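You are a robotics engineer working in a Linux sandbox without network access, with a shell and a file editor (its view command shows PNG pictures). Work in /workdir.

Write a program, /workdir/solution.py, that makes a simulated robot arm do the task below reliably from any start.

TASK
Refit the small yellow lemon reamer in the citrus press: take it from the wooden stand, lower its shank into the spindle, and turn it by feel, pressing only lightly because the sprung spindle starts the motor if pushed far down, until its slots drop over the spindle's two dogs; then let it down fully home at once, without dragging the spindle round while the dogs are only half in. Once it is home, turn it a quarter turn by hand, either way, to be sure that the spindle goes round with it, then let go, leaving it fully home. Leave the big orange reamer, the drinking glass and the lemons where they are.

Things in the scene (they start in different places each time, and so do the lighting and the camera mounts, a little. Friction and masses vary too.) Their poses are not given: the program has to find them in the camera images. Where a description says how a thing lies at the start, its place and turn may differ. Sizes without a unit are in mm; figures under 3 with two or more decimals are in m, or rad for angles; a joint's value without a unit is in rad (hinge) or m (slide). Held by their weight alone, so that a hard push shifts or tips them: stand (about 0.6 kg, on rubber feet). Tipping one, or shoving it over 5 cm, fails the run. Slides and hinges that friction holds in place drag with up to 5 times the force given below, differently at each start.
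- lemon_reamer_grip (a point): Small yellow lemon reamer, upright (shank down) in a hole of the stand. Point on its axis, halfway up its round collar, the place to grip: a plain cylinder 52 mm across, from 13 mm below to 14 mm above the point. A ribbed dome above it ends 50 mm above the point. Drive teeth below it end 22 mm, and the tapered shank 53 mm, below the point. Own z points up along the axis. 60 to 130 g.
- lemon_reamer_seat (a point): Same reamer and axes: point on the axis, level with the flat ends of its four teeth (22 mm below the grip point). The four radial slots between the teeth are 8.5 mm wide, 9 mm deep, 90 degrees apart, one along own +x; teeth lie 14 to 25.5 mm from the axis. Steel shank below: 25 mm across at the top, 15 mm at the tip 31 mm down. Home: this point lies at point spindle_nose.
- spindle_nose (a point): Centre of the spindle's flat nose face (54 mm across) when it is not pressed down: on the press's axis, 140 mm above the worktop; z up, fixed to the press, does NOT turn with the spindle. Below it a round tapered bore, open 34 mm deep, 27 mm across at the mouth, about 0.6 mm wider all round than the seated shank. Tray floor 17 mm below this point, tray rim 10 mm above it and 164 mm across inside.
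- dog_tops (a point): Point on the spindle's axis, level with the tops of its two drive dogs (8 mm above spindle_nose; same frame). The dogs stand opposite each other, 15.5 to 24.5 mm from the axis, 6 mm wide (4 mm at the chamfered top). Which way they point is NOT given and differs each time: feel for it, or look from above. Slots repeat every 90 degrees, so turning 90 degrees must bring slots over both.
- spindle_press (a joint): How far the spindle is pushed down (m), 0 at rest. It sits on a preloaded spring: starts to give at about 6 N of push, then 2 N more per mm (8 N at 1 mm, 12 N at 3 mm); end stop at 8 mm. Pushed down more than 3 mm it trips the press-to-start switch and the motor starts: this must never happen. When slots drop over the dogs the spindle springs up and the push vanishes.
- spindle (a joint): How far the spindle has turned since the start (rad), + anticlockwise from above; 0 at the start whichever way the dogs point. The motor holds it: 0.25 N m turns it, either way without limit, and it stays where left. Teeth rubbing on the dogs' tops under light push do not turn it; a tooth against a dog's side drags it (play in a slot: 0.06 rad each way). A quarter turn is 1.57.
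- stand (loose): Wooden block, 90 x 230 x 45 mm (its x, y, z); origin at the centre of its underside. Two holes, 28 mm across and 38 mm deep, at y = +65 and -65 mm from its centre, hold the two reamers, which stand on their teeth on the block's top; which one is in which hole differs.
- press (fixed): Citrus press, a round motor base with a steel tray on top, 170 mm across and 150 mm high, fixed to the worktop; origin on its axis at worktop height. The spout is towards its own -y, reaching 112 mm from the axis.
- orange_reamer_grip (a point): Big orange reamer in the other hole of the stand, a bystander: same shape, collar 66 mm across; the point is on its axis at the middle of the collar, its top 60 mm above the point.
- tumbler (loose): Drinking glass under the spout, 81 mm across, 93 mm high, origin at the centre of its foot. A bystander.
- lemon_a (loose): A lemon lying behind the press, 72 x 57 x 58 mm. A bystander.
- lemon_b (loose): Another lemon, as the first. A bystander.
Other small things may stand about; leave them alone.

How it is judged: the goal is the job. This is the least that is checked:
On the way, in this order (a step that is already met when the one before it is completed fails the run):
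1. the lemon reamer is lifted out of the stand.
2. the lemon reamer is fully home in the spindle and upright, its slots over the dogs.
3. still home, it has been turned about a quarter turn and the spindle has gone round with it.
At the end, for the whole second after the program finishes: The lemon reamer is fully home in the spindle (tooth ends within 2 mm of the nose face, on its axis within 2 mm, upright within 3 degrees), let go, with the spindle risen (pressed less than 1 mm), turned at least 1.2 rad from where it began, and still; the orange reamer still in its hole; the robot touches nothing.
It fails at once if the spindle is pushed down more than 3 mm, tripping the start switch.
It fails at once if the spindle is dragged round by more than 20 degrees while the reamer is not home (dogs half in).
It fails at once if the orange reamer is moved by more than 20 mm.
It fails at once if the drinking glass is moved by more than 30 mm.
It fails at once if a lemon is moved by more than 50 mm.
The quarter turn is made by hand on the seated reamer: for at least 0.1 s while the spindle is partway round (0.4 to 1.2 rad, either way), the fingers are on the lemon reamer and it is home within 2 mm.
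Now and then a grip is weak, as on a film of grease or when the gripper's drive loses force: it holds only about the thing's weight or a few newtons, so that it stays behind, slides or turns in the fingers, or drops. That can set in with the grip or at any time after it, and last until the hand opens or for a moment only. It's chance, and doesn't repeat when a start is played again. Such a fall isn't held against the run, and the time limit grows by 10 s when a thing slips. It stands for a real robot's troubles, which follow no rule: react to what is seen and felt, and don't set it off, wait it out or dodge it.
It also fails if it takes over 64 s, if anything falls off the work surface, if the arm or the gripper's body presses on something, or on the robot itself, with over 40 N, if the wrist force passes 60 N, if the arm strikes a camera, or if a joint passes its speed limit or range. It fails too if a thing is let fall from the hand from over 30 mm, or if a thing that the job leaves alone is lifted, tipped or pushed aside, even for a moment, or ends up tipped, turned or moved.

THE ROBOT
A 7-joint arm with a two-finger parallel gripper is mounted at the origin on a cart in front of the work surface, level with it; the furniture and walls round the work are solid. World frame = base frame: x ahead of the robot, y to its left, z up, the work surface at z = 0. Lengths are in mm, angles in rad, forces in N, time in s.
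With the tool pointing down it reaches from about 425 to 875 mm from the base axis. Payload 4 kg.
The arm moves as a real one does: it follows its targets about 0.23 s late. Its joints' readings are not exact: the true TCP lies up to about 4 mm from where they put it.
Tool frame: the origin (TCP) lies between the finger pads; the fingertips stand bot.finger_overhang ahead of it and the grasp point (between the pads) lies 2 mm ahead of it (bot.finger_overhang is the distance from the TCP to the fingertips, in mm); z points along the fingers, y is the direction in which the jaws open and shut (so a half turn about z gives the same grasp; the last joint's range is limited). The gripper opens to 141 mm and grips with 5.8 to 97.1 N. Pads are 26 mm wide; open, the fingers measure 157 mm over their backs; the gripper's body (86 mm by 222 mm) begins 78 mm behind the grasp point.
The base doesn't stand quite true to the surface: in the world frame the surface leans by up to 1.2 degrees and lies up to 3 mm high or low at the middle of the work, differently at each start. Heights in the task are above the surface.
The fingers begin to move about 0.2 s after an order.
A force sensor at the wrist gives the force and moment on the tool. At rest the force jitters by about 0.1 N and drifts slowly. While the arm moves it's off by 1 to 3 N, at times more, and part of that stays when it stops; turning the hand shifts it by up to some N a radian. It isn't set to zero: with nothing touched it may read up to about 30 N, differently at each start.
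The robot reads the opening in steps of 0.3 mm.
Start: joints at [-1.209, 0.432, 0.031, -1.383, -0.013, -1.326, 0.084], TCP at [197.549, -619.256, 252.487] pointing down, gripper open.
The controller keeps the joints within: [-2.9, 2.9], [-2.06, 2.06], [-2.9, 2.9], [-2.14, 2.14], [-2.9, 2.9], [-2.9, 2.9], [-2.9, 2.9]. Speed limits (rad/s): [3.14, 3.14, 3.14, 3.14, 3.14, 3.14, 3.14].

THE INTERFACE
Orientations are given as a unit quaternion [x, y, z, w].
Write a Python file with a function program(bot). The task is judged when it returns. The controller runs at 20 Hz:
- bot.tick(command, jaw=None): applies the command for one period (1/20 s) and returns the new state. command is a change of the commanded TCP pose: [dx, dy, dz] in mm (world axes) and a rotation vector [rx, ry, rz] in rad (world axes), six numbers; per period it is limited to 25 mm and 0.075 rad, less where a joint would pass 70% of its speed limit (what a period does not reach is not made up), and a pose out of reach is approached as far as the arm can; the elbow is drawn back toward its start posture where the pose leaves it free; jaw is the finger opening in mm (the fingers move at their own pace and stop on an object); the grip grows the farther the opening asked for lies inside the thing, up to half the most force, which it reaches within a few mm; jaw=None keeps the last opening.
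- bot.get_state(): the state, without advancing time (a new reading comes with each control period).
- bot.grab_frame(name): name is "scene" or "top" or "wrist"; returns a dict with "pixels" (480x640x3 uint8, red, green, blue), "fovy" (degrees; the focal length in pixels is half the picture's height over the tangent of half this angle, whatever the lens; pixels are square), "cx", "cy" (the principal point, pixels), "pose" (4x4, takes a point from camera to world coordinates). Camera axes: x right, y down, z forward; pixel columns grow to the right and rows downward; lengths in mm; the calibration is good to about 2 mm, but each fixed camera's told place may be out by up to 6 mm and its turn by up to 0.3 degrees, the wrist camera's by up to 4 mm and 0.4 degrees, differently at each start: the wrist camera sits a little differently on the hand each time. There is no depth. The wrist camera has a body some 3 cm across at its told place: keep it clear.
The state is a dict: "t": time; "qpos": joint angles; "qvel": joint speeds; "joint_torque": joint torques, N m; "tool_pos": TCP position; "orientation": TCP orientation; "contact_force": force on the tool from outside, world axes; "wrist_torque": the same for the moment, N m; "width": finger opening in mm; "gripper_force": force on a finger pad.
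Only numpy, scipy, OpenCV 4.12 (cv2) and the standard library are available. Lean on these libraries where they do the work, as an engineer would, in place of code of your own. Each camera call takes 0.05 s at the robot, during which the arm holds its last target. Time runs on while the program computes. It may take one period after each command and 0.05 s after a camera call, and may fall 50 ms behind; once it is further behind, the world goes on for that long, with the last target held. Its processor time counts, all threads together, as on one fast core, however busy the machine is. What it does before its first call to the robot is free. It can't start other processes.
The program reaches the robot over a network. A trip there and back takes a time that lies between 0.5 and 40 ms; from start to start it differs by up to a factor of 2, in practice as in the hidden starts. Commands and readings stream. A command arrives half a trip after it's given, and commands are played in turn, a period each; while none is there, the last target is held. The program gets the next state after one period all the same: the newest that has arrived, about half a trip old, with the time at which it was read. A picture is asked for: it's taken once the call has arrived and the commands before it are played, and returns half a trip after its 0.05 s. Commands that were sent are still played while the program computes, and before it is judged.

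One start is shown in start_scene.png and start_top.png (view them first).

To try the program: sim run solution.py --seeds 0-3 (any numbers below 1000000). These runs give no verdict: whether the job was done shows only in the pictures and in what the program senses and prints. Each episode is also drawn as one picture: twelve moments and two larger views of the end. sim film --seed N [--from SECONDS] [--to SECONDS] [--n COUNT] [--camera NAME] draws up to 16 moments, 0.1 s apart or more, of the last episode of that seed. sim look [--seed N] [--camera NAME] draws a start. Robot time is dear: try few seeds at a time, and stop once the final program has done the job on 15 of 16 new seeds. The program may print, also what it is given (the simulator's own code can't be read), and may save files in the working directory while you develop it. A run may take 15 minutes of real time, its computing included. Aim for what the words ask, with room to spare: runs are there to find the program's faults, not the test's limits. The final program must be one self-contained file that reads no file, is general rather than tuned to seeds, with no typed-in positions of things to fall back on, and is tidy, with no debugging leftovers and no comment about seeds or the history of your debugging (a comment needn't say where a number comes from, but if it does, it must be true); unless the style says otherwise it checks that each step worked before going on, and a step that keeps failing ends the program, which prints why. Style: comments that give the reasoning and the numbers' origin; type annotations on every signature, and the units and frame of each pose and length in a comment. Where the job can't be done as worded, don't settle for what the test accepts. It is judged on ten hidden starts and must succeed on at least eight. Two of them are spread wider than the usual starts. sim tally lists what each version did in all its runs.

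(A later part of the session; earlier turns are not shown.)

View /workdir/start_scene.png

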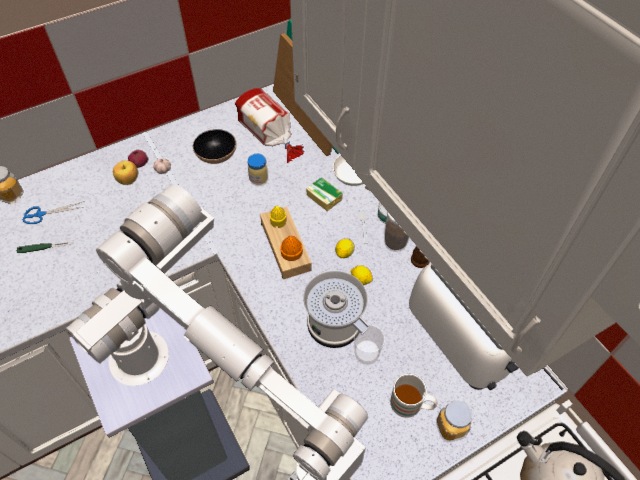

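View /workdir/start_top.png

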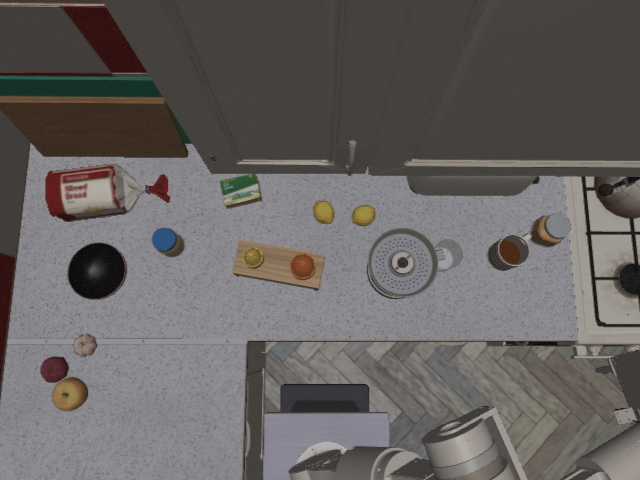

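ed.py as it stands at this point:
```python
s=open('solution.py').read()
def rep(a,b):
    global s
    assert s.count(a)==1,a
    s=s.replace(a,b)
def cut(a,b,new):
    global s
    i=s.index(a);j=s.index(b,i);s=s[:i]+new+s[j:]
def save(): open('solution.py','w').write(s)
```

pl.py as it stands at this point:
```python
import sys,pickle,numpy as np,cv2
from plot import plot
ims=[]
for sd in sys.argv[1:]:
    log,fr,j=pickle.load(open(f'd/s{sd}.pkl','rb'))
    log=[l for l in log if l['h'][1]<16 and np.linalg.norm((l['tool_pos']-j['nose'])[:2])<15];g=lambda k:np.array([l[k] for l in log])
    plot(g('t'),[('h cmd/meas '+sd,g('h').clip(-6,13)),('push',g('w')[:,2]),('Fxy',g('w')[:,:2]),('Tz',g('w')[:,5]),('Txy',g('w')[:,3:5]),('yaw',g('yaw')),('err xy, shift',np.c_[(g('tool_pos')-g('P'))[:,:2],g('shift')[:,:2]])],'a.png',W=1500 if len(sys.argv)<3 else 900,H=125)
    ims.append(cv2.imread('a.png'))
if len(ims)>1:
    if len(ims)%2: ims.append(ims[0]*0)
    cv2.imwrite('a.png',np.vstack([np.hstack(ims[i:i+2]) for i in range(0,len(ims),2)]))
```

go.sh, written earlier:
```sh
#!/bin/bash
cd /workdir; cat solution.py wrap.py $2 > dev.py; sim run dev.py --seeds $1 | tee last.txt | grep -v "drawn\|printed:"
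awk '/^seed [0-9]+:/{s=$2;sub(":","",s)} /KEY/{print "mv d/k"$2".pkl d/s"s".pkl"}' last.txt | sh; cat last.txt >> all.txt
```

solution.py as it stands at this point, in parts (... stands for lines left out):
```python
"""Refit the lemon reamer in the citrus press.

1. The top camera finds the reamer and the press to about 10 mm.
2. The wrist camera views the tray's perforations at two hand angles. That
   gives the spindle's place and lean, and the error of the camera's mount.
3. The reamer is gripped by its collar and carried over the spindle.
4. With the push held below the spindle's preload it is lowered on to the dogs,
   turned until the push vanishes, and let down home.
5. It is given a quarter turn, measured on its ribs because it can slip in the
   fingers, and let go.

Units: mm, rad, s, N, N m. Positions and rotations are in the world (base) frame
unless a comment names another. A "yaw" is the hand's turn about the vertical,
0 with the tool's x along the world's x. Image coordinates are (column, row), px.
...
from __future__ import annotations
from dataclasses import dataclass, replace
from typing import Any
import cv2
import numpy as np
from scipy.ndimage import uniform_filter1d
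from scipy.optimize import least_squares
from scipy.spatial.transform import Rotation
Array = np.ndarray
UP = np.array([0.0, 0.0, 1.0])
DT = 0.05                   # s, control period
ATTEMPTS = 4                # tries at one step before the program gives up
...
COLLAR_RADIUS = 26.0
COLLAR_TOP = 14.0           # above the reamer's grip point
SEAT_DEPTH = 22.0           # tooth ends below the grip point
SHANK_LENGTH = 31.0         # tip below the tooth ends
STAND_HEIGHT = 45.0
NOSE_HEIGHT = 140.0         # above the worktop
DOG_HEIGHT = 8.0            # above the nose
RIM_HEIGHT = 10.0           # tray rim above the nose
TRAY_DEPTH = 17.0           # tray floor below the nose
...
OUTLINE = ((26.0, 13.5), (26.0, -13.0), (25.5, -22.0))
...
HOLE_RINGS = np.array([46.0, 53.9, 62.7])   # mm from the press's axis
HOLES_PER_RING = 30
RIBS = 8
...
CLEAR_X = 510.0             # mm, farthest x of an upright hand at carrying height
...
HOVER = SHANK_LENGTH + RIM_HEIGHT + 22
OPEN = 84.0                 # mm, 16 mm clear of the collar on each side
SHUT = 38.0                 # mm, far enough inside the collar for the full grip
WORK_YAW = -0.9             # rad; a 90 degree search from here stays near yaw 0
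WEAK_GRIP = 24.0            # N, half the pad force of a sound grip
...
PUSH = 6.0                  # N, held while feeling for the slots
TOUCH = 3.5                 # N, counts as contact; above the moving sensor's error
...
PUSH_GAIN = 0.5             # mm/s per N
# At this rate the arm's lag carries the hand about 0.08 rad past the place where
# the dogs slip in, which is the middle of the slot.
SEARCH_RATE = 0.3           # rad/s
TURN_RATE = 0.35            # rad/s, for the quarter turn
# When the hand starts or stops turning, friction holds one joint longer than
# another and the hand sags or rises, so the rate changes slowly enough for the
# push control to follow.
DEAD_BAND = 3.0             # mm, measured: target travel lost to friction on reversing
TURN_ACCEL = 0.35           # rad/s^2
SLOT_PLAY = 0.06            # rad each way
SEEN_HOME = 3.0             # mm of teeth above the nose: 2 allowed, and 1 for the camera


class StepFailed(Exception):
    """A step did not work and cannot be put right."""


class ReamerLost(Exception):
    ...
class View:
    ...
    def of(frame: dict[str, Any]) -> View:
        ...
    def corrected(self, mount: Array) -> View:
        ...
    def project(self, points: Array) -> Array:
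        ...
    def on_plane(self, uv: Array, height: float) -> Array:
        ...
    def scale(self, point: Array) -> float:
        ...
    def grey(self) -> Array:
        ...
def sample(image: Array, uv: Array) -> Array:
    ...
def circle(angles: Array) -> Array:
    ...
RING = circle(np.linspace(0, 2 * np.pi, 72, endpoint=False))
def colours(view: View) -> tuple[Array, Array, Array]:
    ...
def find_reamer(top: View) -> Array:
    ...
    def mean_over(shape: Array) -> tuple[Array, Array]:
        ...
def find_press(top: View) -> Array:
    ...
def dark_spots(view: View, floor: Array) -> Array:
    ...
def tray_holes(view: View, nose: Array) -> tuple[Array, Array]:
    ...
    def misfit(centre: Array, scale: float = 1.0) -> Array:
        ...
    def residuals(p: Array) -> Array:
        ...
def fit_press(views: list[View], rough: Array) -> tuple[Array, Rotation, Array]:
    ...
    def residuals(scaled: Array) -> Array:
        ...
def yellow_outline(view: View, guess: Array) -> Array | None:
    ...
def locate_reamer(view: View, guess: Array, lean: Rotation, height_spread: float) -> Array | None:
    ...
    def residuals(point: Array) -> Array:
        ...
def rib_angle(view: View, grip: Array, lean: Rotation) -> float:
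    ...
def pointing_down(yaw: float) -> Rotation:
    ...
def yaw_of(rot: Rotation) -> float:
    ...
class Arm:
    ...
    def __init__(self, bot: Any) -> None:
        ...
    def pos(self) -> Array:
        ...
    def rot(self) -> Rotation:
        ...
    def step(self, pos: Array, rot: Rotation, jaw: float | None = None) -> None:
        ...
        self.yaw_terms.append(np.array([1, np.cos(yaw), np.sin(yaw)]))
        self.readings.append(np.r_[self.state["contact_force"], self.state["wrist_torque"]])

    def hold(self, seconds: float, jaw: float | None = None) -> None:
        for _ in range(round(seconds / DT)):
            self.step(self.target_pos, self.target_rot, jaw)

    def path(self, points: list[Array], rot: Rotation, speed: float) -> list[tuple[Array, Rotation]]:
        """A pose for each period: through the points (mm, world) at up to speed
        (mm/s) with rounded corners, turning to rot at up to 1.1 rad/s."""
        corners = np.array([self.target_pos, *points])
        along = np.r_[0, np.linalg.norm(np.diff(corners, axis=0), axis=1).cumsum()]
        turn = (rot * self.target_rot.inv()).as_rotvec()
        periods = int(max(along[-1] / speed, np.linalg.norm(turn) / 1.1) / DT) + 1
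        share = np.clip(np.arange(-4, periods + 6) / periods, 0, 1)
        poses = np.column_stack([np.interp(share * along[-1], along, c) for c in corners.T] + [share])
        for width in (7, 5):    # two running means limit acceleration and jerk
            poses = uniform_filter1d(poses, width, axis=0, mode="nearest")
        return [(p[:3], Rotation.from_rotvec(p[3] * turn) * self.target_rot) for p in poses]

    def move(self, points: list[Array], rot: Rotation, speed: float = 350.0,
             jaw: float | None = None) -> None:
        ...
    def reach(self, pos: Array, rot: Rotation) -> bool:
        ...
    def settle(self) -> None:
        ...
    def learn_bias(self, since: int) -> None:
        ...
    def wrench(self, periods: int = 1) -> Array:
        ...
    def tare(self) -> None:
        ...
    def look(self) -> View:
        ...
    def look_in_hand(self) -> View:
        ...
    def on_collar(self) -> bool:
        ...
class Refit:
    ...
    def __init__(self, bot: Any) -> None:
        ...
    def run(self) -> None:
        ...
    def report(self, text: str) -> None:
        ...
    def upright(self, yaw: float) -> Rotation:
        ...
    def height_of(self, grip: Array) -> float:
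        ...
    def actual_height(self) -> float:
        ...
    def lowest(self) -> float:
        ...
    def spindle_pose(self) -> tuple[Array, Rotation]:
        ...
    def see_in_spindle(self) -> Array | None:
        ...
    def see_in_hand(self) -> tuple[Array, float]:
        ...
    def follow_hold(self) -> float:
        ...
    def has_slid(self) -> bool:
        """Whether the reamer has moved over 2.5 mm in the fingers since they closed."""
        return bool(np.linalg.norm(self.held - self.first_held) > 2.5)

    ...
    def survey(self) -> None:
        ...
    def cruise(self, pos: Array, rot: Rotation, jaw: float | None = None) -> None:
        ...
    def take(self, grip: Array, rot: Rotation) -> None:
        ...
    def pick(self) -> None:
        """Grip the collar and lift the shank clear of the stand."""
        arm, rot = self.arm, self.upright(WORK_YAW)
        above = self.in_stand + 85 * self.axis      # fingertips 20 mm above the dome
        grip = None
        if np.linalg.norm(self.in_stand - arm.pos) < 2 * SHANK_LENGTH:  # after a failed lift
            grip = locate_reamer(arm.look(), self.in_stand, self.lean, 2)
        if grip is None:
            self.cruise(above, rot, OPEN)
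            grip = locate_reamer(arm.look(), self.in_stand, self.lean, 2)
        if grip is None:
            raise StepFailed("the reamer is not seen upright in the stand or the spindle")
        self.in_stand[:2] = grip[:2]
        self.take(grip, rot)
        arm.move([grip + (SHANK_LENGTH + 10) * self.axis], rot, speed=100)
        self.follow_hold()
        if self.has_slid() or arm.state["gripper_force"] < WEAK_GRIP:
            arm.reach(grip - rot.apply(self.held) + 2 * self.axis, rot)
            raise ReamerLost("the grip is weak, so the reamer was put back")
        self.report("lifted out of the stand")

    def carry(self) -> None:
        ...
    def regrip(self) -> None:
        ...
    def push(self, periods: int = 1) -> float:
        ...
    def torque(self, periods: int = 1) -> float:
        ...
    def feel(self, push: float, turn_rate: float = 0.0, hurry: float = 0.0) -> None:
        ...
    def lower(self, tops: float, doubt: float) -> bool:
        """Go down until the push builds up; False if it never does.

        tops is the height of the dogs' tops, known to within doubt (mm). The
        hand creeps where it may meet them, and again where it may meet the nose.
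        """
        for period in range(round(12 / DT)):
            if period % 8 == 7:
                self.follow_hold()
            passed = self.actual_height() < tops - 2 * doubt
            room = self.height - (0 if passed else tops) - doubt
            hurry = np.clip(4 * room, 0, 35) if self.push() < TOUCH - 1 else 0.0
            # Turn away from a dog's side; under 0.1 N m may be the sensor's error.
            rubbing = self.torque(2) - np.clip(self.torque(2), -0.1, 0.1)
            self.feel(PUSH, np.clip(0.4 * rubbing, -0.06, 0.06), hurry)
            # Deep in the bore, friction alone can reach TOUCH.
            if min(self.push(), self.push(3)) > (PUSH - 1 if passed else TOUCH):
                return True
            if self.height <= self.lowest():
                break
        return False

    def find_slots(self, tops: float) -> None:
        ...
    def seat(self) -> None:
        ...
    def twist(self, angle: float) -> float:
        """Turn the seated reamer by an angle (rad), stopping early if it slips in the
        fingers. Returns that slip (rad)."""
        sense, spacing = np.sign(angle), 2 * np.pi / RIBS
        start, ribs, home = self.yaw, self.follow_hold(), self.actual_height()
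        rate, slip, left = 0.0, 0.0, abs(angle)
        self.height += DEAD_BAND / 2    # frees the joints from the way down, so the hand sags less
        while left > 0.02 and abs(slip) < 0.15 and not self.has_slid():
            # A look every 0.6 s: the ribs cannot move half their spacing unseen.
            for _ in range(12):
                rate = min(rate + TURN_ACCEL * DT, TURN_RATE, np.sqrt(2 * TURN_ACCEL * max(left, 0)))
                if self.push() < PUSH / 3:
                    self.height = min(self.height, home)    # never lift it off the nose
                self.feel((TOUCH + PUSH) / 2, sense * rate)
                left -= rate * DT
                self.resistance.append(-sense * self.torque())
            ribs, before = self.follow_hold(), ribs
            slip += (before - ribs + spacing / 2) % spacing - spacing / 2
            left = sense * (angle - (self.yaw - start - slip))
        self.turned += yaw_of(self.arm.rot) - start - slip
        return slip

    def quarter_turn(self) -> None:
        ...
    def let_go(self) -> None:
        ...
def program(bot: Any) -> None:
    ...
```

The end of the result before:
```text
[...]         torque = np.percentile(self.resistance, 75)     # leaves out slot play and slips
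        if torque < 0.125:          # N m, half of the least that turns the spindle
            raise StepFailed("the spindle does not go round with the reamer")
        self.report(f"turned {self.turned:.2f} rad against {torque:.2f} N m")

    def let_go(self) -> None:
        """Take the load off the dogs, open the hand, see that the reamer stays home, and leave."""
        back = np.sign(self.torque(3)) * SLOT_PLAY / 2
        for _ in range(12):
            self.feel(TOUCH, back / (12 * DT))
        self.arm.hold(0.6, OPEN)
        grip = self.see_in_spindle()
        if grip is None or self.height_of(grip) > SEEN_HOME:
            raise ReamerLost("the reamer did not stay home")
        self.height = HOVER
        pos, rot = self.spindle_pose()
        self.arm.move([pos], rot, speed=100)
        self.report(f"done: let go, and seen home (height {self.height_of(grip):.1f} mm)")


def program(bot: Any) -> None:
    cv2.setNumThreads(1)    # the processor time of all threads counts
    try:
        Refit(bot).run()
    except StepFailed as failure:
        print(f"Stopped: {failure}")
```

```bash
cd /workdir; python3 - <<'E'
import ed
from ed import *
rep('''4. With the push held below the spindle's preload it is lowered on to the dogs,
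   turned until the push vanishes, and let down home.''','''4. It is lowered on to the dogs, turned under a light, regulated push until that
   push vanishes, and let down home.''')
rep('''DEAD_BAND = 3.0             # mm, measured: target travel lost to friction on reversing
TURN_ACCEL = 0.35           # rad/s^2
''','''TURN_ACCEL = 0.35           # rad/s^2
DEAD_BAND = 3.0             # mm, measured: target travel lost to friction on reversing
''')
rep('''        for period in range(round(12 / DT)):
            if period % 8 == 7:
                self.follow_hold()
            passed = self.actual_height() < tops - 2 * doubt
''','''        below_tops, passed = tops - 2 * doubt, False
        for period in range(round(12 / DT)):    # over twice the time the whole way takes
            # A reamer sliding up in the fingers feels like one passing the tops, so look.
            if period % 8 == 7 or (not passed and self.actual_height() < below_tops):
                self.follow_hold()
            passed = self.actual_height() < below_tops
''')
rep('''        """Whether the reamer has moved over 2.5 mm in the fingers since they closed."""
        return bool(np.linalg.norm(self.held - self.first_held) > 2.5)''','''        """Whether the pads have lost force, or the reamer has slid over 2.5 mm between them."""
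        slid = np.linalg.norm(self.held - self.first_held)
        return bool(self.arm.state["gripper_force"] < WEAK_GRIP or slid > 2.5)''')
rep(''' or arm.state["gripper_force"] < WEAK_GRIP:''',':')
ed.s=ed.s.replace('has_slid','grip_is_weak')
rep('''                rate = min(rate + TURN_ACCEL * DT, TURN_RATE, np.sqrt(2 * TURN_ACCEL * max(left, 0)))
''','''                braking = np.sqrt(2 * TURN_ACCEL * max(left, 0))
                rate = min(rate + TURN_ACCEL * DT, TURN_RATE, braking)
''')
rep('''    def path(self, points: list[Array], rot: Rotation, speed: float) -> list[tuple[Array, Rotation]]:''','''    def path(self, points: list[Array], rot: Rotation,
             speed: float) -> list[tuple[Array, Rotation]]:''')
save()
E
./go.sh 25,28,35,40,42 | grep -v peaks; grep peaks last.txt; python3 pl.py 25 28 35 40 42
```

View /workdir/a.png

```text
seed 25: ran (36.72 s, 0.05 s of it while the program computed)
      7.9 s  spindle nose found at [ 533.7 -178.1  139.6] mm
     15.3 s  lifted out of the stand
     23.2 s  on the dogs' tops (height 5.2 mm); feeling for the slots
     26.1 s  home (height -1.6 mm)
     32.3 s  turned 1.61 rad against 0.71 N m
     35.4 s  done: let go, and seen home (height 0.3 mm)
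    KEY 360609 lean [-0.26  1.06  0.  ] mount [ 0.5  -0.43 -0.39] belief err [0.06 0.03 0.02] stand [551.29 144.87  64.82]
    HELD first [-0.08 -0.16  1.64  0.02 48.55] min [-0.42 -0.32  1.24  0.01 48.55] max [ 0.43 -0.15  1.99  0.05 48.55]
    MAX push 8.5 side 3.4 tz 0.72
seed 28: ran (36.12 s, 0.07 s of it while the program computed)
      6.2 s  spindle nose found at [465.9  18.2 138.7] mm
     13.9 s  lifted out of the stand
     20.6 s  on the dogs' tops (height 6.5 mm); feeling for the slots
     25.5 s  home (height -1.6 mm)
     31.7 s  turned 1.59 rad against 0.51 N m
     34.8 s  done: let go, and seen home (height 0.0 mm)
    KEY 880730 lean [ 0.12 -0.47  0.  ] mount [ 0.41  2.77 -0.24] belief err [-0.1  -0.34 -0.07] stand [462.13 274.03  66.25]
    HELD first [ 0.11  0.05  0.78 -0.02 48.55] min [-0.33 -0.07  0.57 -0.03 48.55] max [ 0.48  0.05  1.43 -0.02 48.55]
    MAX push 8.7 side 6.9 tz 0.53
seed 35: ran (36.65 s, 0.06 s of it while the program computed)
      6.7 s  spindle nose found at [ 478.  -196.5  136. ] mm
     15.1 s  lifted out of the stand
     22.6 s  taking a fresh hold of the reamer in the spindle
     26.0 s  home (height -1.7 mm)
     32.2 s  turned 1.58 rad against 0.43 N m
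     35.3 s  done: let go, and seen home (height -1.7 mm)
    KEY 306066 lean [0.64 0.36 0.  ] mount [-2.46 -0.09 -2.87] belief err [-0.13 -0.09 -0.04] stand [464.44 247.61  68.1 ]
    HELD first [ 0.01  0.17  1.15  0.05 48.55] min [-0.27 -0.06 -0.1   0.05 48.55] max [ 0.28  0.17  6.07  0.19 48.55]
    MAX push 6.8 side 6.2 tz 0.46
seed 40: ran (37.43 s, 0.06 s of it while the program computed)
      7.8 s  spindle nose found at [ 490.9 -112.1  138.4] mm
     15.4 s  lifted out of the stand
     23.1 s  on the dogs' tops (height 5.0 mm); feeling for the slots
     26.7 s  home (height -1.3 mm)
     33.0 s  turned 1.59 rad against 0.74 N m
     36.1 s  done: let go, and seen home (height -1.0 mm)
    KEY 259723 lean [-0.42  1.06  0.  ] mount [ 1.02  1.46 -0.74] belief err [-0.25 -0.1  -0.14] stand [408.19 151.41  65.1 ]
    HELD first [ 0.41  0.29  0.31 -0.04 48.55] min [-0.22  0.15  0.21 -0.05 48.55] max [ 0.67  0.32  0.92 -0.04 48.55]
    MAX push 8.2 side 7.2 tz 0.75
seed 42: ran (35.74 s, 0.05 s of it while the program computed)
      6.0 s  spindle nose found at [ 428.4 -104.5  139.3] mm
     14.0 s  lifted out of the stand
     21.6 s  on the dogs' tops (height 5.6 mm); feeling for the slots
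     25.1 s  home (height -1.2 mm)
     31.4 s  turned 1.59 rad against 0.77 N m
     34.4 s  done: let go, and seen home (height -0.5 mm)
    KEY 46759 lean [0.69 0.2  0.  ] mount [ 0.3   0.8  -0.28] belief err [-0.41 -0.41 -0.3 ] stand [416.57 188.65  69.86]
    HELD first [ 0.23  0.08  1.04  0.29 48.55] min [-0.23 -0.04  1.04  0.28 48.55] max [ 0.23  0.08  1.52  0.29 48.55]
    MAX push 8.1 side 4.6 tz 0.78
5 run
  peaks (forces smoothed over 0.04 s; joint_speed as a share of its limit): {'wrist_N': 7.97, 'joint_speed': 0.5}
  peaks (forces smoothed over 0.04 s; joint_speed as a share of its limit): {'wrist_N': 7.32, 'joint_speed': 0.48}
  peaks (forces smoothed over 0.04 s; joint_speed as a share of its limit): {'wrist_N': 7.85, 'joint_speed': 0.56}
  peaks (forces smoothed over 0.04 s; joint_speed as a share of its limit): {'wrist_N': 8.9, 'joint_speed': 0.5}
  peaks (forces smoothed over 0.04 s; joint_speed as a share of its limit): {'wrist_N': 7.14, 'joint_speed': 0.51}
```

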